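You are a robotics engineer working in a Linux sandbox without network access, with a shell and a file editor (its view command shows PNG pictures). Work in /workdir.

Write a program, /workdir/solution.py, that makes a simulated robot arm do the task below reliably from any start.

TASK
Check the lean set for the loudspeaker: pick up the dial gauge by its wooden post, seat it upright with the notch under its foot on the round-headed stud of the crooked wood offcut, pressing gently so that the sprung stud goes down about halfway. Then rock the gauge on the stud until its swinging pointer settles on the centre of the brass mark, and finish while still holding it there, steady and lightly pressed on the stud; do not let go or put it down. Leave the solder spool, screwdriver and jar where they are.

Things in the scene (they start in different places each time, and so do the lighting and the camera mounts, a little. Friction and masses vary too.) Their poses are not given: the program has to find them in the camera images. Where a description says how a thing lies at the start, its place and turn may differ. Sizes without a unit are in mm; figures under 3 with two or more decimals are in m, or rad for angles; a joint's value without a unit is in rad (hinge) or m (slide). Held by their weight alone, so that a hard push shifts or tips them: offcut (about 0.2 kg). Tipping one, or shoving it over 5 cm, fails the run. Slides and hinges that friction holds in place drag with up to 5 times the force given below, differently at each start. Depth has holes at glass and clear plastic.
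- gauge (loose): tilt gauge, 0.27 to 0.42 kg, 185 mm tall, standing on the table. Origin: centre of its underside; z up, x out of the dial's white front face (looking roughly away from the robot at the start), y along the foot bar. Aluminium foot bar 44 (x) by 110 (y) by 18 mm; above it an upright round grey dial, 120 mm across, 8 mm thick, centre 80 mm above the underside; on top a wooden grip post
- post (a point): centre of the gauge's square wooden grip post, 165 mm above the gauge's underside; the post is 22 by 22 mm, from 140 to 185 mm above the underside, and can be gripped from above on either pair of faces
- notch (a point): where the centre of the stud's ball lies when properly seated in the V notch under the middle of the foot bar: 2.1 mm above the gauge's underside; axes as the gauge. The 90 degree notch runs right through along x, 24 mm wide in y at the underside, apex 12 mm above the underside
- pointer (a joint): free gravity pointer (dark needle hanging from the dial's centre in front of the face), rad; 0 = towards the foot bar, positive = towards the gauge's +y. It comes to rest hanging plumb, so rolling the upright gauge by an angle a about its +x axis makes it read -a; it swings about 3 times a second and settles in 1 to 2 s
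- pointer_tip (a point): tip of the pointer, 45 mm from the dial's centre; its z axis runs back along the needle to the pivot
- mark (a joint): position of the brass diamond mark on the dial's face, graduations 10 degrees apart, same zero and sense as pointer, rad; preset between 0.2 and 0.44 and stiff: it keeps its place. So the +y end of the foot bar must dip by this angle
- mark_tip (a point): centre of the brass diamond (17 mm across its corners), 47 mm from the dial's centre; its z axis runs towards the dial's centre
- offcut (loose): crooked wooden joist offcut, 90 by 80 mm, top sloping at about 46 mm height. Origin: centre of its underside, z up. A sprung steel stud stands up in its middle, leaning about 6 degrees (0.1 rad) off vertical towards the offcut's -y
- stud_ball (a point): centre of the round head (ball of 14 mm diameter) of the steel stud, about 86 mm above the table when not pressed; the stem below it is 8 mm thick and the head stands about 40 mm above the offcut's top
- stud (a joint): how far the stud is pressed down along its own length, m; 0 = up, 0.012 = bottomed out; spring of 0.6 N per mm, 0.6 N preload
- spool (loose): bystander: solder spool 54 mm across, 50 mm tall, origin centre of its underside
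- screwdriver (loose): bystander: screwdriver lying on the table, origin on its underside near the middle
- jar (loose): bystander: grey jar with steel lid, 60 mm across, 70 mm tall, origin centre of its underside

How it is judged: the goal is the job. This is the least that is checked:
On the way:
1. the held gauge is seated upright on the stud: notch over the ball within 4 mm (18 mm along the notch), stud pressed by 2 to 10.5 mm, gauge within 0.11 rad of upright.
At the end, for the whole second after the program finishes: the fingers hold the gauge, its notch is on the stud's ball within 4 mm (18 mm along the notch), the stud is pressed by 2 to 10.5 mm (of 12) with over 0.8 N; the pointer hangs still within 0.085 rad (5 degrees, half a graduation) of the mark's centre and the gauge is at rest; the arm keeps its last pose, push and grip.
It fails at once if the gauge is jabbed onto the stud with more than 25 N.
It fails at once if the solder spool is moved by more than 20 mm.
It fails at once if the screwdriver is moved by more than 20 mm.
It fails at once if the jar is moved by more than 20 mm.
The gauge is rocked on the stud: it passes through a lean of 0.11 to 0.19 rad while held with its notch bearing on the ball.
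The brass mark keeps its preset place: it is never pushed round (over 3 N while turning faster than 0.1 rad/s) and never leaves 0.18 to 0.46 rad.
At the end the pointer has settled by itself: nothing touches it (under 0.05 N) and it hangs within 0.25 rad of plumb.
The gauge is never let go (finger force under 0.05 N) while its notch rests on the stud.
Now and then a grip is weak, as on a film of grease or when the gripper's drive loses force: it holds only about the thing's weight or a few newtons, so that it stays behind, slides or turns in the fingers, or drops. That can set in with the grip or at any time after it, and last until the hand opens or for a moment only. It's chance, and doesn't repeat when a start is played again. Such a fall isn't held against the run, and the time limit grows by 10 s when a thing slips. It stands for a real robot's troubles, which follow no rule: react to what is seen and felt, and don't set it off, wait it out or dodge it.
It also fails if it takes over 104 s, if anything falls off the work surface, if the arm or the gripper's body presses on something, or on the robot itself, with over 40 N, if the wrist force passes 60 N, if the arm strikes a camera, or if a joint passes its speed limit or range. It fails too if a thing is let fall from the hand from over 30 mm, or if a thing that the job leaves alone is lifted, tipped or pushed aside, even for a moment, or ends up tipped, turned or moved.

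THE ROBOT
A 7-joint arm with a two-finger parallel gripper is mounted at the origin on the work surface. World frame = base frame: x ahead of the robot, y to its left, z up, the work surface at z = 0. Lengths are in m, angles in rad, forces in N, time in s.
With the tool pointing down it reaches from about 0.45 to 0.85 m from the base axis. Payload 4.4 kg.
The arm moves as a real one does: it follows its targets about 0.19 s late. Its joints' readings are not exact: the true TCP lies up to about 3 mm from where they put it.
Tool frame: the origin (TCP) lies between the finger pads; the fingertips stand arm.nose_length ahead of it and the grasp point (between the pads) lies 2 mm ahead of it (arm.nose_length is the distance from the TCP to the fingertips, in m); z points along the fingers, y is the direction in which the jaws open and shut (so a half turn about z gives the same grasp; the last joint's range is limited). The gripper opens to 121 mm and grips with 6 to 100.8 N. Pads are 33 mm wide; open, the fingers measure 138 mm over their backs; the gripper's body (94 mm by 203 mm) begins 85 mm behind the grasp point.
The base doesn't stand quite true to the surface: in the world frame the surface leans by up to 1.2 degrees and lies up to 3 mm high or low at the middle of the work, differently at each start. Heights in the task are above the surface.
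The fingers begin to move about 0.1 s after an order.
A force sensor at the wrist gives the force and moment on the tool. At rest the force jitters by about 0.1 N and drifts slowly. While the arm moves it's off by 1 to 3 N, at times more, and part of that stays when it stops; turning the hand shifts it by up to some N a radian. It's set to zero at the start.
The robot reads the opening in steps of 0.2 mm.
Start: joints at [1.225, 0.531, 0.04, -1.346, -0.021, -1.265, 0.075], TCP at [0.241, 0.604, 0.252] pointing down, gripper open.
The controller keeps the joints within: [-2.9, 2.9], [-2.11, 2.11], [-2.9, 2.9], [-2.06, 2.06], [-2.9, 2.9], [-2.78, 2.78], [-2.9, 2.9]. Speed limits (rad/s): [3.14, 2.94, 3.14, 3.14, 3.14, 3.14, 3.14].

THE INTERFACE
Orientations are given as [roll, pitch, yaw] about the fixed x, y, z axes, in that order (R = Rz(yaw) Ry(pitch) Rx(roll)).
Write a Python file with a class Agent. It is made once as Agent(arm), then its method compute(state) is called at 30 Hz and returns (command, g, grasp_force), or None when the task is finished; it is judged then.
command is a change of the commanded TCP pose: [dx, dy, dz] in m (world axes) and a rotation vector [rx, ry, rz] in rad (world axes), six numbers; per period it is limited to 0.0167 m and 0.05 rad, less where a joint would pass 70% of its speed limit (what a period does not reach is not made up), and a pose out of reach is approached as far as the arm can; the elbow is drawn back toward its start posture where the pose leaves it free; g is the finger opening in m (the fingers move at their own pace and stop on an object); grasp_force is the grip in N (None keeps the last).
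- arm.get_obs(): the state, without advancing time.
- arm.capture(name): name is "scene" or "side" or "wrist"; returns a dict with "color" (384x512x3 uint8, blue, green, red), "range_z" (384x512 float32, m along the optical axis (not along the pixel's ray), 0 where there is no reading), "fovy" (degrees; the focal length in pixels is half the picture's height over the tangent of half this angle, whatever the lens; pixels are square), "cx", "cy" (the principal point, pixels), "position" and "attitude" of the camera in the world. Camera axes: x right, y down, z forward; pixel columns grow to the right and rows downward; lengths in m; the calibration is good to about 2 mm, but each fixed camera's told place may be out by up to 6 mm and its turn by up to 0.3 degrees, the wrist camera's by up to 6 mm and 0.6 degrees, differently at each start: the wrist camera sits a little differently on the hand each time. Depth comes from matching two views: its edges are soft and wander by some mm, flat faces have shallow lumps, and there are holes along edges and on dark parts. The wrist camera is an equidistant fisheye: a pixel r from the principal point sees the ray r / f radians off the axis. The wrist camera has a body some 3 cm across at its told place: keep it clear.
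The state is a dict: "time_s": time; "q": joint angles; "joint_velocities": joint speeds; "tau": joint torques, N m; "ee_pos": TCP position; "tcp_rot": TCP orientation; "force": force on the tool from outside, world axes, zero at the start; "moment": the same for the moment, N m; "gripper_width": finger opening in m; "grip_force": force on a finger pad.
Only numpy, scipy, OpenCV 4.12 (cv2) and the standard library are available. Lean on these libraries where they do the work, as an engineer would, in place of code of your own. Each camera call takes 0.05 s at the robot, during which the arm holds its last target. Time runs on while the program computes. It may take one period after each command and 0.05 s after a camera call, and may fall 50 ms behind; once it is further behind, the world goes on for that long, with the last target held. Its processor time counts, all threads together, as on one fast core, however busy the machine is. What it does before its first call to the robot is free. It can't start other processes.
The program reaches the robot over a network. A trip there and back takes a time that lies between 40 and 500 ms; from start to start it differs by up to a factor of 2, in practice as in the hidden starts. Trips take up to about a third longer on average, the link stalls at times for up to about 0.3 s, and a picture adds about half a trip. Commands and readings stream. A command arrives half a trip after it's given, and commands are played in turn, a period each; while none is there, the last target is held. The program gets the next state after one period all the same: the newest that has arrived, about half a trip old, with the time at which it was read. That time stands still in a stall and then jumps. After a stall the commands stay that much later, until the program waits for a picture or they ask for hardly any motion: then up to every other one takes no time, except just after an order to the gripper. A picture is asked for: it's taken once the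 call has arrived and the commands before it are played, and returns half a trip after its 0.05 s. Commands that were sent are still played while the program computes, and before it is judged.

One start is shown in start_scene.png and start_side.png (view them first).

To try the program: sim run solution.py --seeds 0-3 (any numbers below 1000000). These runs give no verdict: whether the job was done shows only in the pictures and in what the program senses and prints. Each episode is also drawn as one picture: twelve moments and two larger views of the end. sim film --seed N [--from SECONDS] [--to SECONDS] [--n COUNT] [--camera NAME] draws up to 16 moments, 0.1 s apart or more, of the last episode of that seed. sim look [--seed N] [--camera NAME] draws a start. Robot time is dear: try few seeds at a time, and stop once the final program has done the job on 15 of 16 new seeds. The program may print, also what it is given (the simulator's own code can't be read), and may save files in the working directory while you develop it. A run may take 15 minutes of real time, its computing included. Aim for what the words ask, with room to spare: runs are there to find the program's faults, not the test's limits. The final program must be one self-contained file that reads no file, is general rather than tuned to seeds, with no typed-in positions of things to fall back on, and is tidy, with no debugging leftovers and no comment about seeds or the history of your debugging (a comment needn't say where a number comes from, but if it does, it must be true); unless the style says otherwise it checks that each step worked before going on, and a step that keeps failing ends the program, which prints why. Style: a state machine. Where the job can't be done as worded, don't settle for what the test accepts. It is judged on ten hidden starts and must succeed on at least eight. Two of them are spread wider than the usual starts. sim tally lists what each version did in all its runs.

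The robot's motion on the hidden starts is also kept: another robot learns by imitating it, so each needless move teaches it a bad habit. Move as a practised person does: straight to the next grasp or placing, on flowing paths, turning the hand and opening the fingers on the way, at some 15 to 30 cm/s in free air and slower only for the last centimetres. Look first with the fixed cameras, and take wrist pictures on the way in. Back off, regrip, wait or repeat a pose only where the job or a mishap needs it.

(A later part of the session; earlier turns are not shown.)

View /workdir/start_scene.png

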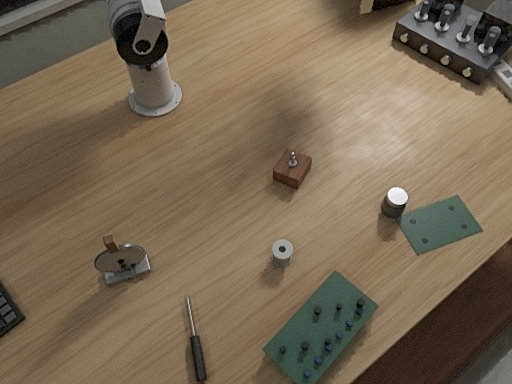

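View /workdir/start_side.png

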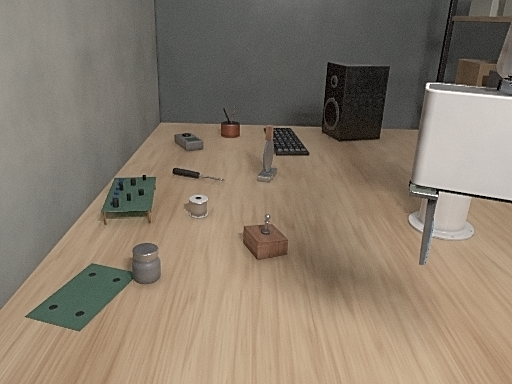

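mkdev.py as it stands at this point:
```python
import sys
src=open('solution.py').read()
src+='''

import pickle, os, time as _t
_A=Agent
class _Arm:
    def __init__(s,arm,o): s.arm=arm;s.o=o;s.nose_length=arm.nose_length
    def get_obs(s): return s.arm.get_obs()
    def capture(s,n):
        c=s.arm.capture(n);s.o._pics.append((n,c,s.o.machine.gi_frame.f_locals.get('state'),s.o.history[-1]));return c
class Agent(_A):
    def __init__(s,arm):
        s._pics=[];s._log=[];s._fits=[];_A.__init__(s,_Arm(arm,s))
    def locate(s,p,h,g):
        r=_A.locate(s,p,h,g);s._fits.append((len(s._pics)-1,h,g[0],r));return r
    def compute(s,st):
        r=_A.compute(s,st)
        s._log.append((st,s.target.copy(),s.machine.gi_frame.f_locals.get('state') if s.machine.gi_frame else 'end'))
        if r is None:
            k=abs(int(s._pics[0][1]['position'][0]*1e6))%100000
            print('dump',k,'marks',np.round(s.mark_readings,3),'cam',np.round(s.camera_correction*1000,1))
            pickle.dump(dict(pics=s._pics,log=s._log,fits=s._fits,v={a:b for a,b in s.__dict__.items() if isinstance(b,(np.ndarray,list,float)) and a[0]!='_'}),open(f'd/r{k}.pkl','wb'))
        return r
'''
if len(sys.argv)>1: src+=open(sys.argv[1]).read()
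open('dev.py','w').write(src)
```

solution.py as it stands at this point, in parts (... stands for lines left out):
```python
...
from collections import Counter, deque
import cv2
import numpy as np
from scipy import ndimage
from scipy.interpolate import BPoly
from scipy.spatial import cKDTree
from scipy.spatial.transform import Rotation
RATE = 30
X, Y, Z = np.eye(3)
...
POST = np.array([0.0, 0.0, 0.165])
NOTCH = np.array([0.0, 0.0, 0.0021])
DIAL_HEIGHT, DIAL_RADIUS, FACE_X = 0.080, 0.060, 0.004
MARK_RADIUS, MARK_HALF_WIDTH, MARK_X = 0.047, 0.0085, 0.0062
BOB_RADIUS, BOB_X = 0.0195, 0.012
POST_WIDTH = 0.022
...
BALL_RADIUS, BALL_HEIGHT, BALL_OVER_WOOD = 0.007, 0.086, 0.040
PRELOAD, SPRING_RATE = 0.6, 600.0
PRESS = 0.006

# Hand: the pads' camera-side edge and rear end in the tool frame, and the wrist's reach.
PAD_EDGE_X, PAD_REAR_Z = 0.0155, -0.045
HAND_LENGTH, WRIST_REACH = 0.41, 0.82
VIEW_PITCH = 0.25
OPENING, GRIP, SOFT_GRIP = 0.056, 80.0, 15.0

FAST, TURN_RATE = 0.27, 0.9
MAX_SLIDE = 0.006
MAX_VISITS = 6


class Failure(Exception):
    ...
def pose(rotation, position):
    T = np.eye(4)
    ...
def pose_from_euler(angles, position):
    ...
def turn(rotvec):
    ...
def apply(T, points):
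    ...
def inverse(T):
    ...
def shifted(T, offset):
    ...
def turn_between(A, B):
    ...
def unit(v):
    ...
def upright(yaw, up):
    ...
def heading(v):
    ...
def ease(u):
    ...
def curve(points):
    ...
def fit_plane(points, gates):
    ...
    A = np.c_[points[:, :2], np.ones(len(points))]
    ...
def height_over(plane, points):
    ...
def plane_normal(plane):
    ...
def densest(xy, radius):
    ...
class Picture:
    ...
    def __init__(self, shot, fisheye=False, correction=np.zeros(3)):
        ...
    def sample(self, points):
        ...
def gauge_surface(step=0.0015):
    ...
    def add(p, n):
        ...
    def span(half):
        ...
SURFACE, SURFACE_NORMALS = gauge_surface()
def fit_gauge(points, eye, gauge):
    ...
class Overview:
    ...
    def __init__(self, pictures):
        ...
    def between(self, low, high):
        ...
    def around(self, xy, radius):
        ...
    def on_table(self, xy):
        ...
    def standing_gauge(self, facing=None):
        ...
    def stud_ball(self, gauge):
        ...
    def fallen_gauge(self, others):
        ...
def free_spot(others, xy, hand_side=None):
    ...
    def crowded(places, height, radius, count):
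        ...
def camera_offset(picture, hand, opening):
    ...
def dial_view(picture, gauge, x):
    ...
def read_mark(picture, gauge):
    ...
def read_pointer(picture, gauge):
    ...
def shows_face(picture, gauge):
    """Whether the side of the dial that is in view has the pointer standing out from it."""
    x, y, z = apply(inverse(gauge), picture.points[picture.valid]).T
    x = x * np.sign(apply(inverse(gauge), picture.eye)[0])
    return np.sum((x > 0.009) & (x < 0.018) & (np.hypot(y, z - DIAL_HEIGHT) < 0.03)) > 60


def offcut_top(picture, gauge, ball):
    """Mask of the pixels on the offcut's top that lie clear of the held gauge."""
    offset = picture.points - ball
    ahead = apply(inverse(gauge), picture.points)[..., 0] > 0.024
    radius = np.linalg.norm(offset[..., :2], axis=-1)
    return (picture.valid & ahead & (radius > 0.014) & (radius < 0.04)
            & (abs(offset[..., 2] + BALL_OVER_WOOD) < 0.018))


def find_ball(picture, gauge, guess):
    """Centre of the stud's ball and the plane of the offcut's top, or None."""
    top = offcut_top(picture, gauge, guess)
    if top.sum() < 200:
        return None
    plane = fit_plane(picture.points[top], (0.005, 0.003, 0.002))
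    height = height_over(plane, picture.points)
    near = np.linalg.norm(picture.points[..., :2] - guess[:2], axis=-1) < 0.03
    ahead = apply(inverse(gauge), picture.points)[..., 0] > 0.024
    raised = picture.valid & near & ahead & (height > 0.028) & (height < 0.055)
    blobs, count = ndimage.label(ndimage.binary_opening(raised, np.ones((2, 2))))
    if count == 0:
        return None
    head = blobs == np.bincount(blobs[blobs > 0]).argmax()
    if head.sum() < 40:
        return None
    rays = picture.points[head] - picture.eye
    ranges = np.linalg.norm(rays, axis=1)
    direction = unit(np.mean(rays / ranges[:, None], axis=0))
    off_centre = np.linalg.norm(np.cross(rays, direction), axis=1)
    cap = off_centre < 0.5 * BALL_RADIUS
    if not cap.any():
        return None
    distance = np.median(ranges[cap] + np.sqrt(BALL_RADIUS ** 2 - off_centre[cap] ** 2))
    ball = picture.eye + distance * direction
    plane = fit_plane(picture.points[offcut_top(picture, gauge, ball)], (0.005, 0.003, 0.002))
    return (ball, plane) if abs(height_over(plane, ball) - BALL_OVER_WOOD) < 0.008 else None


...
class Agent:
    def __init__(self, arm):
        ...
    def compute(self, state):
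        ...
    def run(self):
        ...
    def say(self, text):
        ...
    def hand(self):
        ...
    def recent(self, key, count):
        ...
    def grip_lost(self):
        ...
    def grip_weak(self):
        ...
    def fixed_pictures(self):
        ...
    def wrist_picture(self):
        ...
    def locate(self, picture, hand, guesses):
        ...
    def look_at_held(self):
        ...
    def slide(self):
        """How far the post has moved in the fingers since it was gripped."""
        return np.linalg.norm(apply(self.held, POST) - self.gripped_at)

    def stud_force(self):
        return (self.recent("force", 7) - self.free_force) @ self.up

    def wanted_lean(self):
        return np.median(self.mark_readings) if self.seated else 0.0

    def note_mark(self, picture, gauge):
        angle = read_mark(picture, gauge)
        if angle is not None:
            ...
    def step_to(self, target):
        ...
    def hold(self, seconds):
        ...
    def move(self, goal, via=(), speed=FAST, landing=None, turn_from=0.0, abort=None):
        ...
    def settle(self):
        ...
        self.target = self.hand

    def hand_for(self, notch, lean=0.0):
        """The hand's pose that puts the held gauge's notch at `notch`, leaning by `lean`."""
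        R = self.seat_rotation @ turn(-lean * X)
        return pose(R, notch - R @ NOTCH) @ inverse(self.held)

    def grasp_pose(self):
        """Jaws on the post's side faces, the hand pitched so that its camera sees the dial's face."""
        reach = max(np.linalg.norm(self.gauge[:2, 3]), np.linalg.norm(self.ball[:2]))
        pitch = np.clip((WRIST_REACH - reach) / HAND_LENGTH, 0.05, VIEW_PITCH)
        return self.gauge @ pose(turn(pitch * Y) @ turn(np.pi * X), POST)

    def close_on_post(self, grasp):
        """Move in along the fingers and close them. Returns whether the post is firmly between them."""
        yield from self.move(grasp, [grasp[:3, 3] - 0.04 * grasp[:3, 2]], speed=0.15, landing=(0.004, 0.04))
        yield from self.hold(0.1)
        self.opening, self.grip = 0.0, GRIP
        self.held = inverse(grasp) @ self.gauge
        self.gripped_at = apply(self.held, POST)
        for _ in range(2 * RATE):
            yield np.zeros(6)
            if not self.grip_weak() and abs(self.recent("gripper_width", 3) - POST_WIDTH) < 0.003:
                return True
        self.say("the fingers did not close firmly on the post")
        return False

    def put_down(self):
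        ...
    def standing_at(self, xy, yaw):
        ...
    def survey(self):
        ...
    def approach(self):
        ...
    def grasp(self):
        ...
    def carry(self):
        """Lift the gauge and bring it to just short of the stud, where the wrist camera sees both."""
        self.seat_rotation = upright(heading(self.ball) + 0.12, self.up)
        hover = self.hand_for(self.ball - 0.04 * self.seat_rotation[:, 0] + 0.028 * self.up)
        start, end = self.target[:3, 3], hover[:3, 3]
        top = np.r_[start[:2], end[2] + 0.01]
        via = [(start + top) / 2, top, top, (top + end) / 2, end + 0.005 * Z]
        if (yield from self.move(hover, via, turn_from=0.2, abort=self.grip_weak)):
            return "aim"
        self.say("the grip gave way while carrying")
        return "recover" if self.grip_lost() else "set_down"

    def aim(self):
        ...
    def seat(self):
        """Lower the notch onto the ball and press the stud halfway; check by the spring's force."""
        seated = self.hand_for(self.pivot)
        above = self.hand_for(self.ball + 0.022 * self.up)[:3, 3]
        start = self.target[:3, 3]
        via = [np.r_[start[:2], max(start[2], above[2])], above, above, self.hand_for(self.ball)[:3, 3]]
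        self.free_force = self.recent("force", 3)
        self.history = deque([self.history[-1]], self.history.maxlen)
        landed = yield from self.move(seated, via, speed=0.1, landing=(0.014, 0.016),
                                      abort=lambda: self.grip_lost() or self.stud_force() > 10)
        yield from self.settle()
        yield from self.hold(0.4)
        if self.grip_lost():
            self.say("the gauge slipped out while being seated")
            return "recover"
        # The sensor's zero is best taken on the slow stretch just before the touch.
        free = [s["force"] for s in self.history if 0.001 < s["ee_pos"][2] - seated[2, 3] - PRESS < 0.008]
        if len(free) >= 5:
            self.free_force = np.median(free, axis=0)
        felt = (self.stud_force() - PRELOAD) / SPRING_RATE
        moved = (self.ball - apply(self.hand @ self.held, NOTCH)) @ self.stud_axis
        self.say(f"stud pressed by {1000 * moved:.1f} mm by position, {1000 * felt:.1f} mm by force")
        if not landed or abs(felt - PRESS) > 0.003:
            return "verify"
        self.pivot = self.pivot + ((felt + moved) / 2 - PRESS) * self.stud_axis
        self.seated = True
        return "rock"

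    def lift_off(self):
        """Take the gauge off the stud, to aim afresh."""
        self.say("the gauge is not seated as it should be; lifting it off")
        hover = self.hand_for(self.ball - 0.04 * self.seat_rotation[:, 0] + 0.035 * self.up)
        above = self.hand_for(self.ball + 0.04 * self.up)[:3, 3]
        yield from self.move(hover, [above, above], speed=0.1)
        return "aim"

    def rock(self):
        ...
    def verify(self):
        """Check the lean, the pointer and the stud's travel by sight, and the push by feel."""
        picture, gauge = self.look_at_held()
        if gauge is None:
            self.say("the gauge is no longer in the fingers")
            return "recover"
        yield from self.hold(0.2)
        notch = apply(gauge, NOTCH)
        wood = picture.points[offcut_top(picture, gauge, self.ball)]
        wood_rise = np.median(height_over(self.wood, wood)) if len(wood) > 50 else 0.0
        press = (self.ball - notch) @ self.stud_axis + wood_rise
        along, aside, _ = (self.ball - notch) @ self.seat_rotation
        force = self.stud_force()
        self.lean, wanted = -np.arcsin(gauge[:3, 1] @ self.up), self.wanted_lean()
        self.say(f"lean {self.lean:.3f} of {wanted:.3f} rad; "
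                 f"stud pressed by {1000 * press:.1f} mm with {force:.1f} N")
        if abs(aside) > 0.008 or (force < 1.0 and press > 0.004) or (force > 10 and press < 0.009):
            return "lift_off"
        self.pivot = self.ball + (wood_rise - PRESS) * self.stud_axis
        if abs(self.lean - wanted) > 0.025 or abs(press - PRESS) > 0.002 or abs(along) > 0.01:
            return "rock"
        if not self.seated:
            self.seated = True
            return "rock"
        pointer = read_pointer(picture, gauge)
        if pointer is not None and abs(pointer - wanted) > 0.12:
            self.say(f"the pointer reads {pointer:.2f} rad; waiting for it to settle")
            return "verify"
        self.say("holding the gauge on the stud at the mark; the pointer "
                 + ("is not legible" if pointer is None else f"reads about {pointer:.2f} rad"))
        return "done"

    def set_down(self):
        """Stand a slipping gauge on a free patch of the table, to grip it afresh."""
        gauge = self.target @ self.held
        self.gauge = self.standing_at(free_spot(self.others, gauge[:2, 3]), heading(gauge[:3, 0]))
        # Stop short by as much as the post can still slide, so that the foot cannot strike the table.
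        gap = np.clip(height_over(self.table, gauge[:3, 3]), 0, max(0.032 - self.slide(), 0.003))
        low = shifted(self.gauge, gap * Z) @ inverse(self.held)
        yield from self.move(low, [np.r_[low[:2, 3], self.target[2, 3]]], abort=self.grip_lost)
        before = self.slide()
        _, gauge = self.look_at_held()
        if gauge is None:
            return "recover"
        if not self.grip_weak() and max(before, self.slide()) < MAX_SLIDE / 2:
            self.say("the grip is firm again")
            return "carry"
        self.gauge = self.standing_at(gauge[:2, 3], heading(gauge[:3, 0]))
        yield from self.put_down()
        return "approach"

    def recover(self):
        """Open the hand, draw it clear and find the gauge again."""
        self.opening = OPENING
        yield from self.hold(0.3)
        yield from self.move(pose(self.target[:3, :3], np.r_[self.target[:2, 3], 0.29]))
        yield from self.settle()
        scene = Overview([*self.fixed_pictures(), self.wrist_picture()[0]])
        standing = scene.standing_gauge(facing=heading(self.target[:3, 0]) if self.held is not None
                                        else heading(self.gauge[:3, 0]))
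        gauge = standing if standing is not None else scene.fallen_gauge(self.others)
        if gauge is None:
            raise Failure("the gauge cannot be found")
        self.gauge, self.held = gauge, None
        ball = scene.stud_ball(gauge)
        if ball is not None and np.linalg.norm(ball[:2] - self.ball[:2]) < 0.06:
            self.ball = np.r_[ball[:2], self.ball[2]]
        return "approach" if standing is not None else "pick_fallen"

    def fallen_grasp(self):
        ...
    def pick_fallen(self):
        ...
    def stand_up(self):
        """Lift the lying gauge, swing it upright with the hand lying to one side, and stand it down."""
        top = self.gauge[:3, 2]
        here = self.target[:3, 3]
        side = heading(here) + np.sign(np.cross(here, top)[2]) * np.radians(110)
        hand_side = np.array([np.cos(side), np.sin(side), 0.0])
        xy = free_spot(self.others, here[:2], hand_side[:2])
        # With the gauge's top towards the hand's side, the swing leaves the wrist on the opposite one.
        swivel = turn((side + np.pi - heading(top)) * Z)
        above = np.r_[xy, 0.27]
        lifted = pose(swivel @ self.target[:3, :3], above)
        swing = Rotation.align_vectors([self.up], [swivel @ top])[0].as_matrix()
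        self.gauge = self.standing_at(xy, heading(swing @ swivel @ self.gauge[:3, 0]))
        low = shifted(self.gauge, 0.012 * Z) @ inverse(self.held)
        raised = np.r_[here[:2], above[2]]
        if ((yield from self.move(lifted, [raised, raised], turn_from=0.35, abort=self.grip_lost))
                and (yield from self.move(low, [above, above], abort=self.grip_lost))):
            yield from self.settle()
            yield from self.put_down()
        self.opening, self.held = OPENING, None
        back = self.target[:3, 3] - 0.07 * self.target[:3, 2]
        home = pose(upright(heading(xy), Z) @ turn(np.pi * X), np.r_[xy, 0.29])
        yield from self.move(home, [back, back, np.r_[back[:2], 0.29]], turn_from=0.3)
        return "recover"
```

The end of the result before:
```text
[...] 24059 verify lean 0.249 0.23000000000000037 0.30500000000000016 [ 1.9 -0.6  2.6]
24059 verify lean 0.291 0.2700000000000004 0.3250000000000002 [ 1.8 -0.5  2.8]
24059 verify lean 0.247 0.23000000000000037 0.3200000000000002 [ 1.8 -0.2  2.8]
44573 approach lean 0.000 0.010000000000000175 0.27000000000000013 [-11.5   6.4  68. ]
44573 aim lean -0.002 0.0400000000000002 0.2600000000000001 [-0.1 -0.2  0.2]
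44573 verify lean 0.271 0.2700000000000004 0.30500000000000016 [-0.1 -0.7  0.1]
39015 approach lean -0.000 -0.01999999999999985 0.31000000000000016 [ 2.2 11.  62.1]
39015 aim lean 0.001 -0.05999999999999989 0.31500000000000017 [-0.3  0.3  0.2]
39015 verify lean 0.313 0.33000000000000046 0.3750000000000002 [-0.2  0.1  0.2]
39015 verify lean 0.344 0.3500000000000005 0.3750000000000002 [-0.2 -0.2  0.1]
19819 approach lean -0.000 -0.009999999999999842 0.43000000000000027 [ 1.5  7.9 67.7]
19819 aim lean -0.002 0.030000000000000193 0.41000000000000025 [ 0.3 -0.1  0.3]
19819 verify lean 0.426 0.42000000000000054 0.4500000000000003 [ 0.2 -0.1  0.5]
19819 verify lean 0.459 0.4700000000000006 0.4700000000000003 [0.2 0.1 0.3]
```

```bash
cd /workdir; python3 - <<'E'
s=open('solution.py').read()
def rep(a,b):
    global s
    assert s.count(a)==1,(s.count(a),a)
    s=s.replace(a,b)
rep("side = heading(here) + np.sign","side = heading(here) - np.sign")
rep("        # With the gauge's top towards the hand's side, the swing leaves the wrist on the opposite one.\n","        # Swinging the gauge upright lays the hand over to the side opposite to where its top pointed.\n")
rep("""        standing = scene.standing_gauge(facing=heading(self.target[:3, 0]) if self.held is not None
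                                        else heading(self.gauge[:3, 0]))
""","""        last_known = self.gauge if self.held is None else self.target @ self.held
        standing = scene.standing_gauge(facing=heading(last_known[:3, 0]))
""")
rep('''        self.gauge = self.standing_at(gauge[:2, 3], heading(gauge[:3, 0]))
        yield from self.put_down()''','''        self.gauge = self.standing_at(gauge[:2, 3], heading(gauge[:3, 0]))
        yield from self.put_down()''')
open('solution.py','w').write(s)
E
cat > inj_weak.py <<'E'
_B=Agent
class Agent(_B):
    n=0;over=False
    def compute(s,st):
        r=_B.compute(s,st)
        if r is None: return r
        if s._log[-1][2]=='carry': s.n+=1
        if s.n>=(6 if s.gauge[1,3]>0 else 45) and not s.over:
            if r[1]>0: s.over=True
            else: return r[0],r[1],6.
        return r
E
cat > inj_drop.py <<'E'
_B=Agent
class Agent(_B):
    n=0;k=0
    def compute(s,st):
        r=_B.compute(s,st)
        if r is None: return r
        if s._log[-1][2]=='carry': s.n+=1
        if s.n>=36 and s.k<10:
            s.k+=1;return r[0],.05,r[2]
        return r
E
python3 mkdev.py inj_weak.py; sim run dev.py --seeds 4-5;python3 mkdev.py inj_drop.py; sim run dev.py --seeds 6-8
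```

```text
seed 4: ran (25.09 s, 0.05 s of it while the program computed)
  peaks (forces smoothed over 0.04 s; joint_speed as a share of its limit): {'wrist_N': 8.19, 'joint_speed': 0.16}
  printed:
      7.8 s  the grip gave way while carrying
     19.9 s  stud pressed by 5.2 mm by position, 5.4 mm by force
     23.4 s  lean 0.403 of 0.400 rad; stud pressed by 4.9 mm with 3.1 N
     23.4 s  holding the gauge on the stud at the mark; the pointer reads about 0.44 rad
    dump 52959 marks [0.385 0.41  0.4  ] cam [-0.7  2.  -3.6]
seed 5: ran (16.74 s)
  peaks (forces smoothed over 0.04 s; joint_speed as a share of its limit): {'wrist_N': 4.94, 'joint_speed': 0.15}
  printed:
     12.2 s  stud pressed by 5.4 mm by position, 5.2 mm by force
     15.1 s  lean 0.282 of 0.283 rad; stud pressed by 6.4 mm with 3.7 N
     15.1 s  holding the gauge on the stud at the mark; the pointer reads about 0.29 rad
    dump 30400 marks [0.28  0.285] cam [-1.9  4.4 -0.5]
seed 4 drawn, picture: /workdir/pics/film_15_4.png
seed 5 drawn, picture: /workdir/pics/film_15_5.png
2 run
seed 6: ran (25.24 s, 0.05 s of it while the program computed)
  peaks (forces smoothed over 0.04 s; joint_speed as a share of its limit): {'wrist_N': 6.2, 'joint_speed': 0.19}
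  printed:
      8.1 s  the grip gave way while carrying
     20.8 s  stud pressed by 5.1 mm by position, 4.4 mm by force
     23.5 s  lean 0.239 of 0.240 rad; stud pressed by 6.3 mm with 4.2 N
     23.5 s  holding the gauge on the stud at the mark; the pointer reads about 0.28 rad
    dump 41383 marks [0.23 0.24 0.24] cam [-2.3 -2.   4.4]
seed 7: ran (29.22 s, 0.06 s of it while the program computed)
  peaks (forces smoothed over 0.04 s; joint_speed as a share of its limit): {'wrist_N': 27.65, 'joint_speed': 0.18}
  printed:
      7.0 s  the grip gave way while carrying
     13.0 s  the grip gave way while carrying
     24.9 s  stud pressed by 5.1 mm by position, 4.9 mm by force
     27.6 s  lean 0.258 of 0.260 rad; stud pressed by 6.4 mm with 4.5 N
     27.6 s  holding the gauge on the stud at the mark; the pointer reads about 0.26 rad
    dump 7610 marks [0.26  0.26  0.26  0.265] cam [ 1.  -1.1  1.1]
seed 8: ran (23.83 s, 0.06 s of it while the program computed)
  peaks (forces smoothed over 0.04 s; joint_speed as a share of its limit): {'wrist_N': 4.26, 'joint_speed': 0.15}
  printed:
      7.2 s  the grip gave way while carrying
     19.6 s  stud pressed by 5.7 mm by position, 8.8 mm by force
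     22.3 s  lean 0.252 of 0.255 rad; stud pressed by 4.2 mm with 4.9 N
     22.3 s  holding the gauge on the stud at the mark; the pointer reads about 0.26 rad
    dump 64580 marks [0.26  0.255 0.25 ] cam [ 1.1 -2.1  0.8]
seed 6 drawn, picture: /workdir/pics/film_18_6.png
seed 7 drawn, picture: /workdir/pics/film_18_7.png
seed 8 drawn, picture: /workdir/pics/film_18_8.png
3 run
```

```bash
cd /workdir; cat > lg.py <<'E'
from solution import *
import pickle,sys
np.set_printoptions(precision=1,suppress=True,linewidth=200)
d=pickle.load(open(f'd/r{sys.argv[1]}.pkl','rb'));a,b,n=map(float,sys.argv[2:5])
for st,T,s in d['log'][::int(n)]:
    if a<=st['time_s']<=b: print('%.2f %-9s'%(st['time_s'],s),T[:3,3]*1000,st['ee_pos']*1000,st['force'],'%.1f %.1f'%(st['gripper_width']*1000,st['grip_force']))
for j,h,g0,g in d['fits']:
    print(d['pics'][j][2],'%.1f'%d['pics'][j][3]['time_s'],None if g is None else ((apply(inverse(h)@g,POST)*1000),g[:3,3]*1000,Rotation.from_matrix(g[:3,:3]).as_euler('xyz')*100))
E
python3 lg.py 7610 6.3 16.5 4; python3 lg.py 64580 17 23 4; sim film --seed 7 --from 6.5 --to 16 --n 16 --camera side
```

```text
6.40 grasp     [481.2 -39.3 167.6] [482.  -39.1 170.9] [ 0.2 -2.  -0.8] 56.1 0.0
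6.53 grasp     [481.2 -39.3 167.6] [481.6 -39.1 168.8] [-0.2 -2.  -0.3] 54.1 0.0
6.67 grasp     [481.2 -39.3 167.6] [481.5 -39.1 168.1] [ 0.4 -2.1 -0.1] 34.2 0.0
6.79 grasp     [481.2 -39.3 167.6] [481.5 -39.  168.1] [ 0.2 -2.1 -1.7] 21.7 80.0
6.96 carry     [481.2 -39.3 171.8] [481.4 -39.  168.1] [-0.1 -2.2 -2.7] 21.9 33.7
7.08 set_down  [481.2 -39.3 174.1] [481.4 -39.  168.3] [ 0.2 -1.7 -1. ] 22.0 8.3
7.72 set_down  [480.9 -39.1 170.9] [481.3 -39.1 174.7] [ 0.2 -1.7 -1.3] 22.0 8.2
7.83 set_down  [480.9 -39.  170.2] [481.3 -39.1 174.8] [-0.  -1.7 -1.2] 22.0 8.2
7.98 set_down  [480.9 -39.  170.2] [481.4 -39.1 174.8] [-0.3 -1.9  0.9] 21.9 15.0
8.12 set_down  [480.9 -39.  170.2] [481.4 -39.1 174.8] [-1.4 -0.1 20.4] 21.9 15.0
8.24 set_down  [480.9 -39.  170.2] [481.4 -39.1 174.7] [-2.3 -0.1 28.2] 21.9 15.0
8.38 set_down  [480.9 -39.  170.2] [481.6 -39.1 174.4] [-1.4 -0.1 27.2] 21.9 15.0
8.52 approach  [480.9 -39.  174. ] [481.8 -38.6 172.2] [-0.1 -1.9 -0.5] 34.7 0.0
8.65 approach  [481.2 -39.  185.6] [481.3 -38.7 171.5] [ 0.1 -1.9 -0.4] 53.1 0.0
8.78 approach  [482.9 -39.  204.7] [481.1 -38.7 171. ] [ 0.1 -2.2 -0.2] 55.9 0.0
8.92 approach  [487.3 -39.1 223.4] [481.2 -38.7 171.1] [ 0.7 -2.3 -1. ] 56.1 0.0
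9.01 approach  [494.  -39.2 232.4] [480.3 -38.7 173.9] [ 0.3 -1.6 -1.3] 56.1 0.0
9.18 approach  [496.8 -39.3 230.7] [481.4 -38.7 189.5] [ 0.7 -1.7 -1.8] 56.1 0.0
9.80 grasp     [495.8 -39.3 226.7] [496.4 -39.  231. ] [ 0.1 -2.2 -0.5] 56.1 0.0
9.93 grasp     [492.9 -39.3 214.8] [496.7 -39.  231.2] [ 0.1 -2.4 -0.5] 56.1 0.0
10.05 grasp     [488.6 -39.2 197.1] [496.8 -39.  231.3] [ 0.5 -1.9 -0.4] 56.1 0.0
10.18 grasp     [485.1 -39.1 183. ] [496.9 -38.9 230.8] [ 0.2 -2.1  0. ] 56.1 0.0
10.32 grasp     [482.7 -39.1 173.7] [495.4 -38.9 224.1] [-0.3 -1.7 -0.5] 56.1 0.0
10.46 grasp     [481.4 -39.  168.4] [492.9 -39.2 213.4] [ 0.9 -2.2  0.3] 56.1 0.0
10.61 grasp     [481.2 -39.  167.4] [488.4 -39.4 196.4] [-0.1 -2.3  0.2] 56.1 0.0
10.73 grasp     [481.2 -39.  167.4] [485.2 -39.4 184.1] [-0.3 -1.8 -0.7] 56.1 0.0
10.87 grasp     [481.2 -39.  167.4] [483.  -39.5 175.3] [-0.  -1.9 -0.4] 56.1 0.0
11.01 grasp     [481.2 -39.  167.4] [481.8 -39.1 170.2] [ 0.4 -1.8 -0.8] 56.1 0.0
11.13 grasp     [481.2 -39.  167.4] [481.6 -38.4 168.8] [ 0.  -1.9 -0.7] 52.5 0.0
11.28 grasp     [481.2 -39.  167.4] [481.6 -37.8 168.3] [ 0.2 -1.8 -0.2] 31.4 0.0
11.37 carry     [481.2 -39.  168.1] [481.5 -38.  168.1] [ 0.3 -2.  -1.2] 21.7 80.0
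11.37 carry     [481.2 -39.  174. ] [481.5 -38.  168.1] [ 0.3 -2.  -1.2] 21.7 80.0
11.68 carry     [481.2 -39.  188.8] [481.6 -38.2 168. ] [-0.5 -1.2  5.2] 21.7 80.0
11.80 carry     [481.2 -38.7 212.1] [481.6 -38.2 168. ] [-0.4 -1.3  5.4] 21.7 80.0
11.88 carry     [482.  -35.  243.6] [481.6 -38.2 168. ] [-0.6 -0.9  5.3] 21.7 80.0
12.07 carry     [485.6 -16.1 271.9] [481.6 -38.4 168.3] [ 1.  -1.9 -4.6] 21.7 80.0
12.19 carry     [490.9  16.4 283.5] [480.2 -38.6 172.3] [ 0.1 -1.7 -4.6] 21.7 80.0
12.33 carry     [494.9  51.  287.5] [480.8 -38.7 186.2] [ 0.6 -1.4 -5. ] 21.7 80.0
12.45 carry     [497.1  86.1 288.8] [481.3 -38.5 204.5] [-0.3 -2.6 -4.1] 21.7 80.0
12.60 carry     [497.6 121.2 288.9] [482.3 -35.8 236. ] [ 0.4 -4.2 -5.7] 21.7 80.0
12.72 carry     [496.3 156.3 288.3] [485.6 -22.9 262.2] [-0.2 -3.8 -2.3] 21.7 80.0
12.86 carry     [493.8 187.9 287.5] [490.4   4.5 278.9] [-0.2 -1.7 -2.8] 21.7 80.0
13.00 carry     [491.2 211.  286.5] [494.7  40.2 286.7] [ 0.9 -1.3 -3.3] 21.9 19.5
13.13 set_down  [487.4 210.2 286.5] [497.4  74.7 290.1] [-0.5 -2.   0.4] 38.2 0.0
13.28 set_down  [475.8 207.6 285.7] [498.4 112.  290.9] [ 1.3 -1.6 -0.9] 49.4 0.0
13.38 set_down  [456.9 203.1 281.6] [497.9 138.4 290.8] [ 0.4 -3.4 -0.5] 46.3 0.0
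13.53 set_down  [433.6 197.1 268.1] [495.4 177.2 289.9] [ 0.4 -1.7 -1.4] 22.7 0.0
14.33 recover   [428.2 195.7 262.3] [431.7 195.8 266.8] [-0.4 -1.5 -0.9] 0.5 0.0
14.46 recover   [428.2 195.7 262.3] [429.8 195.9 264.2] [ 0.3 -1.2 -0.9] 0.5 0.0
14.60 recover   [428.2 195.7 263.1] [429.1 195.9 263.2] [ 0.2 -0.9 -0.6] 0.5 0.0
14.74 recover   [428.2 195.7 270.1] [428.7 195.9 263. ] [ 0.2 -1.  -0.5] 7.1 0.0
14.88 recover   [428.2 195.7 282.2] [428.4 195.8 263.1] [ 0.4 -1.  -0.3] 27.7 0.0
15.01 recover   [428.2 195.7 289.1] [428.  195.7 263.1] [ 0.5 -1.3 -0.7] 49.6 0.0
15.14 recover   [428.2 195.7 290. ] [428.3 196.  265.4] [ 0.6 -0.9 -1.3] 55.6 0.0
15.22 recover   [428.2 195.7 290. ] [428.3 196.  269.1] [ 1.1 -1.  -1.1] 55.9 0.0
15.40 recover   [428.2 195.7 290. ] [428.7 196.1 282.9] [ 0.4 -0.5  0.2] 56.1 0.0
approach 4.6 (array([-4.6,  5.7, 68.8]), array([482.6, -36.5,   2.6]), array([ 1.7, -0.9,  2.9]))
set_down 7.1 (array([ 1. , -0.1,  2.4]), array([482.6, -36. ,   2.5]), array([ 1.7, -0.7,  4.1]))
approach 9.2 (array([ 3.2,  0.7, 62.7]), array([482.1, -36.5,   2.4]), array([ 1.5, -0.6,  3.8]))
set_down 13.6 None
approach 18.2 (array([ 3.3,  8.1, 70.5]), array([511.2,  73.6,   4.5]), array([ 1.2, -1. , 24.5]))
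aim 21.9 (array([ 0.4, -0. ,  0.7]), array([492.5, 218.3, 121. ]), array([ 0.8, -1.3, 54.4]))
verify 26.9 (array([0.5, 0.1, 0.6]), array([526.6, 241.5,  84.4]), array([-25. ,  -1.3,  56.5]))
17.27 seat      [ 557.1 -262.5  279.1] [ 555.9 -259.7  281.2] [-0.7  5.4 -2.3] 21.7 80.0
17.43 seat      [ 564.4 -267.2  274. ] [ 555.9 -260.1  281.2] [-0.5  5.2 -2.2] 21.7 80.0
17.55 seat      [ 571.6 -271.9  265.3] [ 555.8 -260.5  281.1] [-1.   5.2 -2.1] 21.7 80.0
17.60 seat      [ 574.  -273.4  257.4] [ 555.8 -260.6  281. ] [-1.1  5.2 -2.4] 21.7 80.0
17.79 seat      [ 574.5 -273.7  253.8] [ 560.  -263.6  278.8] [-0.6  5.8 -1.4] 21.7 80.0
17.96 seat      [ 574.6 -273.8  251.8] [ 565.6 -267.4  272.9] [-0.6  5.1 -2.2] 21.7 80.0
18.09 seat      [ 574.7 -273.8  249.7] [ 569.1 -270.2  268.6] [-0.6  5.3 -1.5] 21.7 80.0
18.23 seat      [ 574.8 -273.8  247.7] [ 573.  -272.3  261.2] [-0.3  4.4 -2.6] 21.7 80.0
18.37 seat      [ 574.9 -273.8  245.7] [ 574.4 -273.2  256.2] [-0.7  5.1 -2.1] 21.7 80.0
18.49 seat      [ 575.  -273.8  243.6] [ 574.7 -273.4  253.9] [-0.9  4.9 -2. ] 21.7 80.0
18.63 seat      [ 575.  -273.7  241.6] [ 574.9 -273.5  251.7] [-0.5  4.9 -2. ] 21.7 80.0
18.76 seat      [ 575.1 -273.7  240.3] [ 574.9 -273.8  249.7] [-0.5  4.6 -0.9] 21.7 80.0
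18.89 seat      [ 575.1 -273.7  240.3] [ 575.  -273.7  247.6] [-0.8  5.2  0.4] 21.7 80.0
19.03 seat      [ 575.1 -273.7  240.3] [ 575.1 -273.7  245.4] [-1.1  4.5  1.9] 21.7 80.0
19.16 seat      [ 575.1 -273.7  240.3] [ 575.2 -273.6  243.5] [-1.1  4.5  2.7] 21.7 80.0
19.28 seat      [ 575.1 -273.7  240.3] [ 575.2 -273.5  242. ] [-0.9  5.1  3.5] 21.7 80.0
19.43 seat      [ 575.1 -273.7  240.3] [ 575.3 -273.5  241.2] [-1.1  4.9  4.3] 21.7 80.0
19.54 seat      [ 575.1 -273.7  240.3] [ 575.3 -273.5  240.7] [-0.4  4.7  4.6] 21.7 80.0
19.64 rock      [ 575.4 -272.8  240.3] [ 575.3 -273.5  240.5] [-0.4  4.8  4.5] 21.7 80.0
19.82 rock      [ 576.1 -270.5  240.3] [ 575.3 -273.4  240.8] [-0.9  4.8  4.2] 21.7 80.0
19.93 rock      [ 577.2 -267.   240.3] [ 575.3 -273.4  240.9] [-0.9  4.5  4.5] 21.7 80.0
20.07 rock      [ 578.6 -262.7  240.2] [ 575.3 -273.4  241. ] [-1.   4.5  4.4] 21.7 80.0
20.23 rock      [ 580.2 -257.8  239.9] [ 575.3 -273.2  240.9] [-0.1  5.8  4. ] 21.7 80.0
20.34 rock      [ 581.9 -252.7  239.3] [ 575.8 -271.7  240.9] [-0.5  4.6  4.5] 21.7 80.0
20.50 rock      [ 583.5 -247.7  238.7] [ 577.1 -267.9  240.9] [-1.4  5.2  4.4] 21.7 80.0
20.60 rock      [ 585.  -243.1  237.9] [ 578.  -264.8  240.9] [-0.3  4.6  4.2] 21.7 80.0
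20.76 rock      [ 586.2 -239.2  237.1] [ 579.8 -259.3  240.7] [-1.5  4.9  3.3] 21.7 80.0
20.87 rock      [ 587.2 -236.3  236.5] [ 581.1 -255.2  240.8] [-0.7  5.5  3.8] 21.7 80.0
21.03 rock      [ 587.7 -234.7  236.1] [ 583.1 -248.9  240.1] [-1.5  5.   2.9] 21.7 80.0
21.16 rock      [ 587.7 -234.5  236.1] [ 584.6 -244.5  239.1] [-0.5  4.9  3.4] 21.7 80.0
21.28 rock      [ 587.7 -234.5  236.1] [ 585.9 -240.5  238.2] [-0.3  4.9  3.5] 21.7 80.0
21.43 rock      [ 587.7 -234.5  236.1] [ 587.  -237.1  237.4] [-0.9  5.6  3.2] 21.7 80.0
21.56 rock      [ 587.7 -234.5  236.1] [ 587.7 -235.   236.9] [-0.6  5.6  3.4] 21.7 80.0
22.13 verify    [ 587.7 -234.5  236.1] [ 587.9 -234.3  236.8] [-0.3  6.9  3.3] 21.7 80.0
22.26 end       [ 587.7 -234.5  236.1] [ 587.9 -234.3  236.8] [-0.3  6.8  3.2] 21.7 80.0
approach 3.3 (array([-2.5,  9.6, 65.8]), array([467.6, 287.4,   1.9]), array([-0.2,  0.6, 31. ]))
set_down 7.8 None
approach 12.2 (array([-6.4, -9.5, 70.9]), array([519.4, 129.9,   1.7]), array([-0.4,  0.5, 17.7]))
aim 16.7 (array([-0. , -0.1,  0.8]), array([ 555.1, -252.6,  117.2]), array([ -1.2,   0.4, -30.1]))
verify 21.6 (array([ 0. , -0. ,  0.8]), array([ 574.2, -274.2,   76.5]), array([-25.7,   0.3, -31.4]))
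picture: /workdir/pics/part_0_7.png
```

```bash
cd /workdir; cat > t4.py <<'E'
from solution import *
import pickle,sys,glob
np.set_printoptions(precision=1,suppress=True,linewidth=200)
ims=[]
for f in sorted(glob.glob('d/r*.pkl')):
    d=pickle.load(open(f,'rb'));v=d['v']
    A=[x for x in d['fits'] if d['pics'][x[0]][2]=='aim' and x[3] is not None]
    if not A: continue
    j,h,g0,g=A[-1];c=d['pics'][j][1];pic=Picture(c,True,v['camera_correction'])
    b,pl=find_ball(pic,g,v['ball'])
    L=[(s['ee_pos'][2],s['force'][2],s['time_s']) for s,T,n in d['log'] if n=='seat']
    L=np.array(L);z,F,_=L.T;zt=(shifted(g,b-apply(g,NOTCH))@inverse(g)@h)[2,3]
    k=z<zt+.012;zs=np.arange(-6,7,.1)/1000+zt
    def cost(z0):
        m=np.where(z[k]<z0,.6+600*(z0-z[k]),0);r=F[k]-m;return r.std()
    z0=min(zs,key=cost)
    P=pic.points[pic.valid];T=P[abs(P[:,2]-b[2]+.086)<.008];tp=fit_plane(T,(.004,.002,.002))
    print(f,'ball over wood %.1f table %.1f'%(height_over(pl,b)*1000,height_over(tp,b)*1000),'slope %.3f'%np.hypot(*pl[:2]),'in gauge',apply(inverse(g),b)*1000,'touch early %.1f rms %.2f'%((z0-zt)*1000,cost(z0)),'held rot',Rotation.from_matrix((inverse(h)@g)[:3,:3]@turn(np.pi*X)).as_rotvec()*1000)
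    if f[3:-4] in sys.argv[1:]:
        q=apply(inverse(pic.camera),b);r=np.hypot(q[0],q[1]);u=q[:2]/r*np.arctan2(r,q[2])*pic.focal+pic.centre
        z=c['range_z'];hh=cv2.applyColorMap(((z-.3)/.2*255).clip(0,255).astype('u1'),cv2.COLORMAP_TURBO);hh[z==0]=0
        row=[]
        for I in(c['color'],hh,d['pics'][-1][1]['color']):
            I=cv2.resize(I[60:200,190:320],None,fx=5,fy=5,interpolation=cv2.INTER_CUBIC);cv2.circle(I,(int((u[0]-190+.5)*5),int((u[1]-60+.5)*5)),32,(0,255,0));row.append(I)
        ims.append(np.hstack(row))
if ims: cv2.imwrite('d/a.png',np.vstack(ims))
E
python3 t4.py 64580 24059
```

View /workdir/d/a.png

```text
d/r19819.pkl ball over wood 40.7 table 85.2 slope 0.131 in gauge [ 33.6  25.9 -28.5] touch early -0.5 rms 0.30 held rot [  2.1 250.9  -0.4]
d/r24059.pkl ball over wood 41.3 table 85.9 slope 0.122 in gauge [ 34.6  -9.6 -27.9] touch early 2.9 rms 0.30 held rot [  6.5 253.8  -2.9]
d/r30400.pkl ball over wood 40.1 table 85.0 slope 0.094 in gauge [ 33.6  23.2 -29.4] touch early 0.0 rms 0.23 held rot [  2.5 248.4   4.1]
d/r39015.pkl ball over wood 39.3 table 84.3 slope 0.107 in gauge [ 27.1 -19.7 -29.5] touch early 1.5 rms 0.26 held rot [ -1.5 254.2  -0.2]
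d/r41383.pkl ball over wood 40.2 table 85.2 slope 0.108 in gauge [ 28.5  -8.9 -30.8] touch early 0.3 rms 0.40 held rot [ -0.8 248.1   3.1]
d/r44573.pkl ball over wood 40.4 table 85.4 slope 0.097 in gauge [ 34.7  20.3 -28.9] touch early 0.6 rms 0.36 held rot [  1.5 251.1  -3.6]
d/r52959.pkl ball over wood 39.2 table 84.1 slope 0.085 in gauge [ 26.1 -11.  -28.7] touch early 0.5 rms 0.27 held rot [  3.2 251.   -0.6]
d/r64580.pkl ball over wood 35.5 table 80.6 slope 0.089 in gauge [ 24.4 -15.1 -34.8] touch early 4.7 rms 0.21 held rot [ -5.1 247.1   2.2]
d/r7610.pkl ball over wood 40.7 table 85.4 slope 0.117 in gauge [ 40.7   1.7 -28.7] touch early 0.2 rms 0.28 held rot [ -1.2 249.1  -3.7]
```

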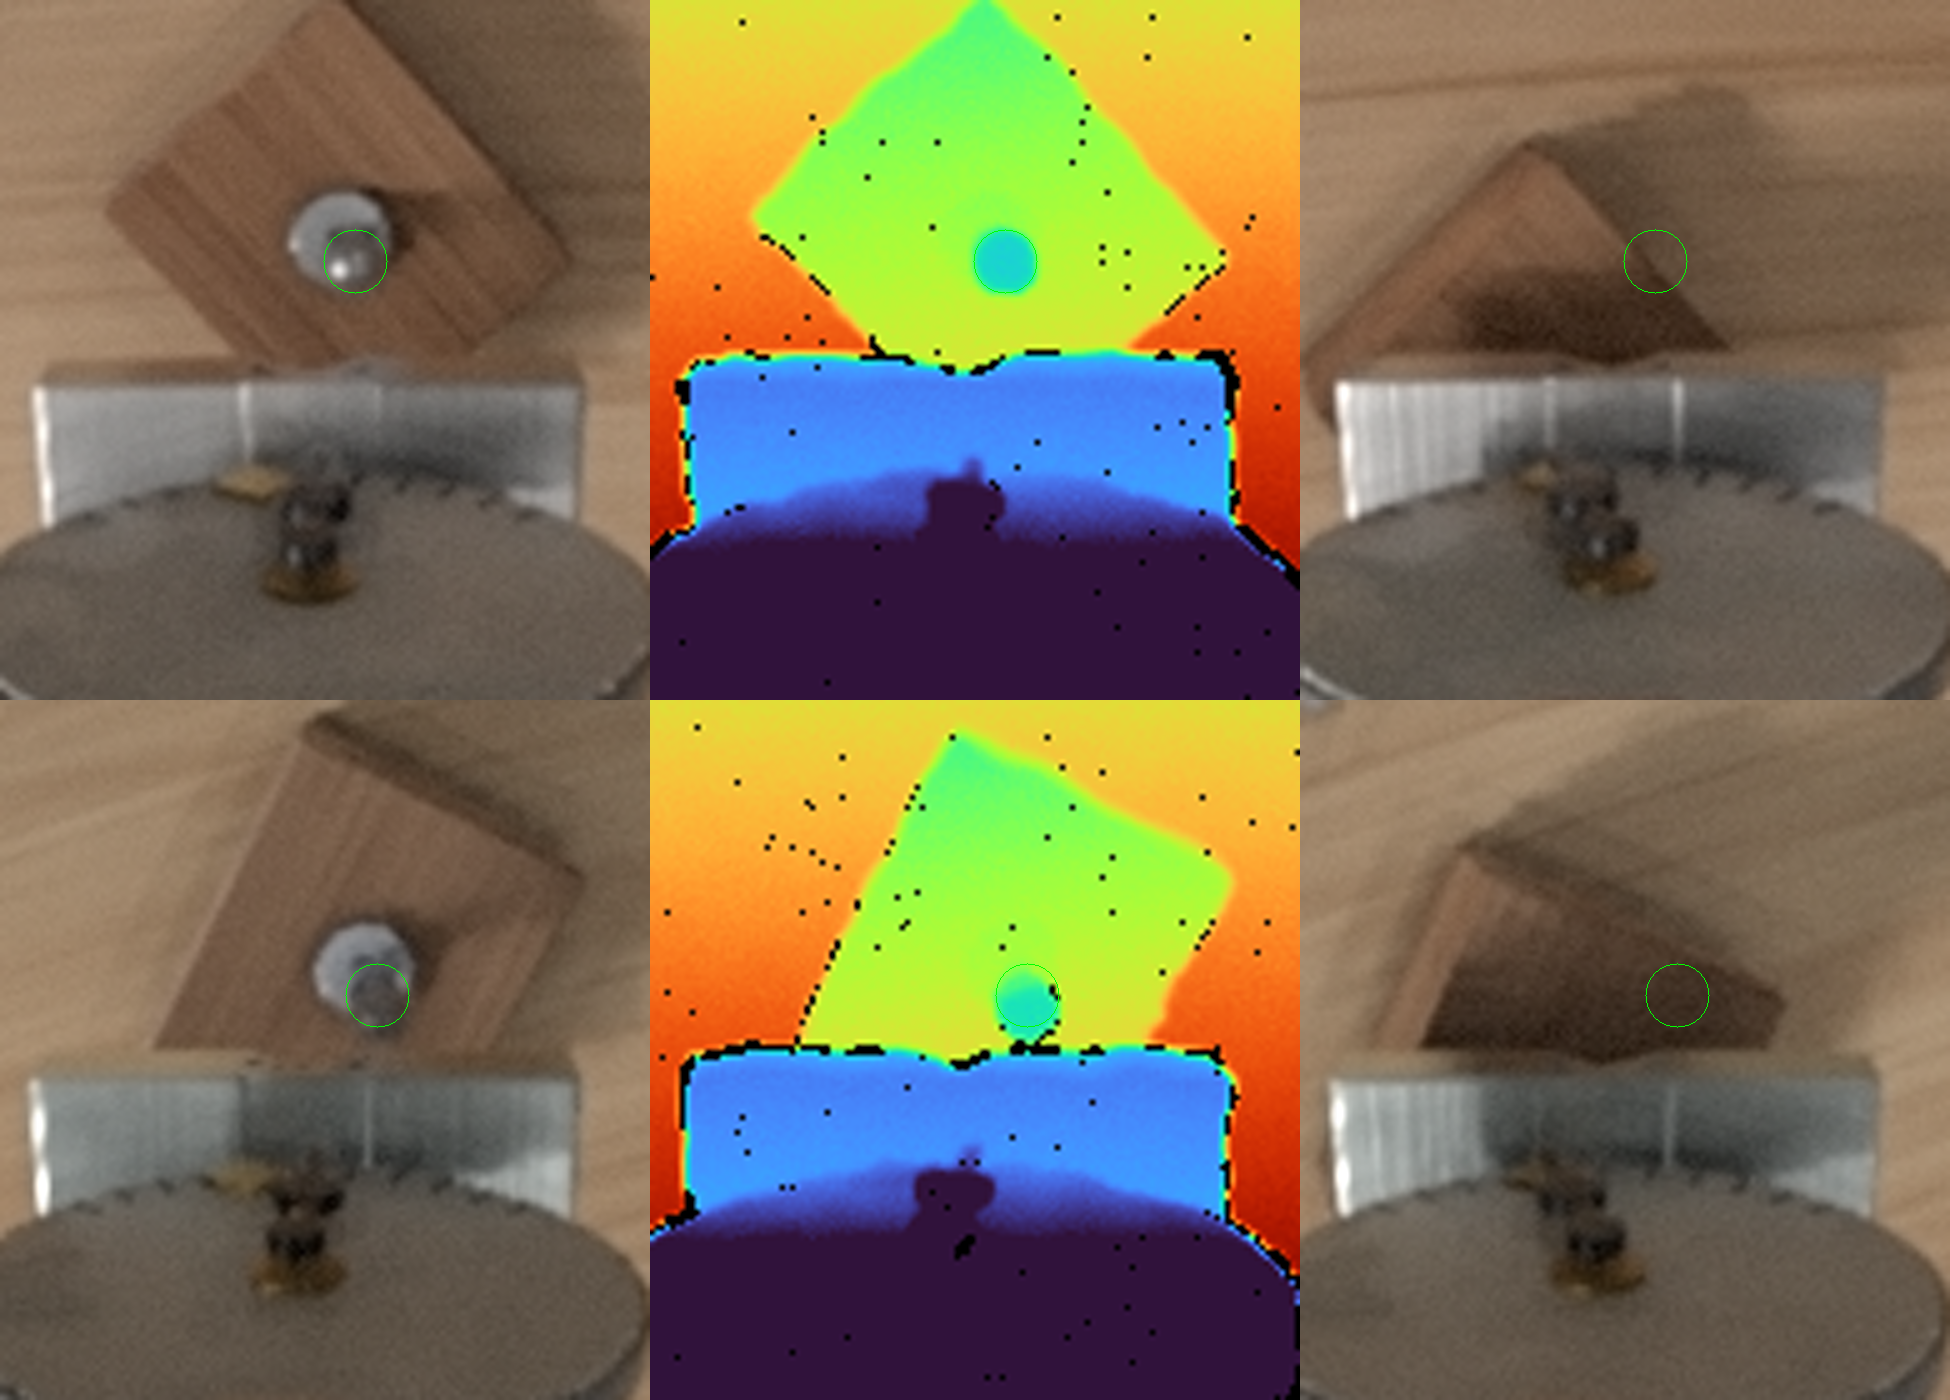

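```bash
cd /workdir; python3 - <<'E'
s=open('solution.py').read()
def rep(a,b,n=1):
    global s
    assert s.count(a)==n,(s.count(a),a)
    s=s.replace(a,b)
def between(a,b,new):
    global s
    i=s.index(a);j=s.index(b,i) if b else len(s)
    s=s[:i]+new+s[j:]
between("def offcut_top","def find_ball",'''def past_foot(picture, gauge):
    """Mask of the pixels that look past the front edge of the held gauge's foot."""
    eye = apply(inverse(gauge), picture.eye)
    edge = 0.0245 * X - eye
    return picture.valid & ((apply(inverse(gauge), picture.points) - eye) @ np.cross(edge, Y) > 0)


def offcut_top(picture, gauge, ball):
    """Mask of the pixels on the offcut's top round the stud."""
    offset = picture.points - ball
    radius = np.linalg.norm(offset[..., :2], axis=-1)
    return (past_foot(picture, gauge) & (radius > 0.014) & (radius < 0.04)
            & (abs(offset[..., 2] + BALL_OVER_WOOD) < 0.018))


''')
rep('''axis=-1) < 0.03
    ahead = apply(inverse(gauge), picture.points)[..., 0] > 0.024
    raised = picture.valid & near & ahead & (height''','''axis=-1) < 0.04
    raised = past_foot(picture, gauge) & near & (height''')
rep("BALL_OVER_WOOD) < 0.008 else None","BALL_OVER_WOOD) < 0.004 else None")
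rep("0.056, 80.0, 15.0","0.056, 80.0, 12.0")
rep("self.hand_for(self.ball - 0.04 * self.seat_rotation[:, 0] + 0.028 * self.up)","self.hover_pose()")
rep("self.hand_for(self.ball - 0.04 * self.seat_rotation[:, 0] + 0.035 * self.up)","self.hover_pose()")
rep("    def grasp_pose(self)",'''    def hover_pose(self):
        """The gauge above the ball and short of it, so that the wrist camera sees past its foot."""
        return self.hand_for(self.ball - 0.048 * self.seat_rotation[:, 0] + 0.028 * self.up)

    def grasp_pose(self)''')
rep('''        yield from self.move(grasp, [grasp[:3, 3] - 0.04 * grasp[:3, 2]], speed=0.15, landing=(0.004, 0.04))
''','''        run_in = 0.6 * np.linalg.norm(self.target[:3, 3] - grasp[:3, 3])
        yield from self.move(grasp, [grasp[:3, 3] - run_in * grasp[:3, 2]], speed=0.15, landing=(0.004, 0.04))
''')
rep("if 0.001 < s[\"ee_pos\"][2] - seated[2, 3] - PRESS < 0.008]","if 0.002 < s[\"ee_pos\"][2] - seated[2, 3] - PRESS < 0.010]")
between("        felt = (self.stud_force()","    def lift_off",'''        felt = self.press_by_force()
        moved = (self.ball - apply(self.hand @ self.held, NOTCH)) @ self.stud_axis
        self.say(f"stud pressed by {1000 * moved:.1f} mm by position, {1000 * felt:.1f} mm by force")
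        if not landed or abs(felt - moved) > 0.0025:
            return "verify"
        self.ball = self.ball + (felt - moved) / 2 * self.stud_axis
        self.pivot = self.ball - PRESS * self.stud_axis
        self.seated = True
        return "rock"

''')
rep("    def wanted_lean(",'''    def press_by_force(self):
        return (self.stud_force() - PRELOAD) / SPRING_RATE

    def wanted_lean(''')
rep('''            return "lift_off"
        self.pivot =''','''            return "lift_off"
        if not self.seated and 1.0 < force < 10:
            # Until the hand turns, the force measures the stud's travel about as well as the camera.
            correction = (self.press_by_force() - press) / 2
            self.ball, press = self.ball + correction * self.stud_axis, press + correction
        self.pivot =''')
between("        yield from self.move(low, [np.r_[low[:2, 3]","    def recover",'''        yield from self.move(low, [np.r_[low[:2, 3], self.target[2, 3]]], abort=self.grip_lost)
        yield from self.hold(0.3)
        gauge = None if self.grip_lost() else self.look_at_held()[1]
        if gauge is None:
            self.say("the gauge is no longer in the fingers")
            return "recover"
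        if not self.grip_weak() and self.slide() < MAX_SLIDE / 2:
            self.say("the grip is firm again")
            return "carry"
        self.gauge = self.standing_at(gauge[:2, 3], heading(gauge[:3, 0]))
        yield from self.put_down()
        return "grasp"

''')
open('solution.py','w').write(s)
E
python3 t4.py
cat > inj_top.py <<'E'
_B=Agent
class Agent(_B):
    first=True
    def carry(s):
        if not s.first: return (yield from _B.carry(s))
        s.first=False
        T0=s.target;k=int(abs(s.gauge[0,3])*1e4)%2;a=.62 if s.gauge[1,3]>0 else -.7
        yield from s.move(shifted(T0,.04*Z))
        p=np.array([.57,np.sign(s.gauge[1,3])*.16,0]) ;p[:2]=free_spot(s.others,p[:2])
        G=pose(turn((.3 if a>0 else 0)*Z)@turn(a*Y),p+.03*Z)
        yield from s.move(G@inverse(s.held),[s.target[:3,3]+.1*Z])
        yield from s.hold(.5);s.opening=.08;yield from s.hold(1.)
        yield from s.move(shifted(T0,.1*Z),[s.target[:3,3]+.1*Z]);s.held=None
        return 'recover'
E
python3 mkdev.py inj_top.py; sim run dev.py --seeds 2-3
```

```text
d/r19819.pkl ball over wood 40.7 table 85.3 slope 0.126 in gauge [ 33.5  25.9 -28.5] touch early -0.2 rms 0.30 held rot [  2.1 250.9  -0.4]
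d/r24059.pkl ball over wood 41.3 table 85.9 slope 0.120 in gauge [ 34.6  -9.6 -27.9] touch early 2.9 rms 0.30 held rot [  6.5 253.8  -2.9]
d/r30400.pkl ball over wood 40.3 table 85.0 slope 0.102 in gauge [ 33.6  23.2 -29.4] touch early 0.0 rms 0.23 held rot [  2.5 248.4   4.1]
d/r39015.pkl ball over wood 40.6 table 85.4 slope 0.111 in gauge [ 25.5 -19.5 -28.4] touch early 0.3 rms 0.26 held rot [ -1.5 254.2  -0.2]
d/r41383.pkl ball over wood 40.7 table 85.6 slope 0.110 in gauge [ 27.8  -8.8 -30.3] touch early -0.1 rms 0.40 held rot [ -0.8 248.1   3.1]
d/r44573.pkl ball over wood 40.4 table 85.4 slope 0.097 in gauge [ 34.7  20.3 -28.9] touch early 0.6 rms 0.36 held rot [  1.5 251.1  -3.6]
d/r52959.pkl ball over wood 40.5 table 85.2 slope 0.089 in gauge [ 24.  -11.1 -27.6] touch early -0.5 rms 0.31 held rot [  3.2 251.   -0.6]
d/r64580.pkl ball over wood 40.4 table 85.3 slope 0.093 in gauge [ 22.7 -15.  -29.9] touch early 0.2 rms 0.21 held rot [ -5.1 247.1   2.2]
d/r7610.pkl ball over wood 40.7 table 85.4 slope 0.117 in gauge [ 40.7   1.7 -28.7] touch early 0.2 rms 0.28 held rot [ -1.2 249.1  -3.7]
seed 2: ran (31.03 s, 0.05 s of it while the program computed)
  peaks (forces smoothed over 0.04 s; joint_speed as a share of its limit): {'wrist_N': 6.38, 'joint_speed': 0.69}
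  printed:
     26.3 s  stud pressed by 5.9 mm by position, 5.9 mm by force
     29.4 s  lean 0.302 of 0.310 rad; stud pressed by 6.0 mm with 4.9 N
     29.4 s  holding the gauge on the stud at the mark; the pointer reads about 0.33 rad
    dump 39015 marks [0.31  0.31  0.315] cam [-1.5 -4.2 -2. ]
seed 3: ran (52.98 s, 0.52 s of it while the program computed)
  peaks (forces smoothed over 0.04 s; joint_speed as a share of its limit): {'wrist_N': 7.08, 'joint_speed': 0.66}
  printed:
     16.6 s  the gauge has toppled
     47.9 s  stud pressed by 6.1 mm by position, 5.3 mm by force
     51.3 s  lean 0.430 of 0.430 rad; stud pressed by 5.1 mm with 3.7 N
     51.3 s  holding the gauge on the stud at the mark; the pointer reads about 0.40 rad
    dump 19819 marks [0.43  0.43  0.425] cam [-0.7 -0.7  2.6]
seed 2 drawn, picture: /workdir/pics/film_20_2.png
seed 3 drawn, picture: /workdir/pics/film_20_3.png
2 run
```

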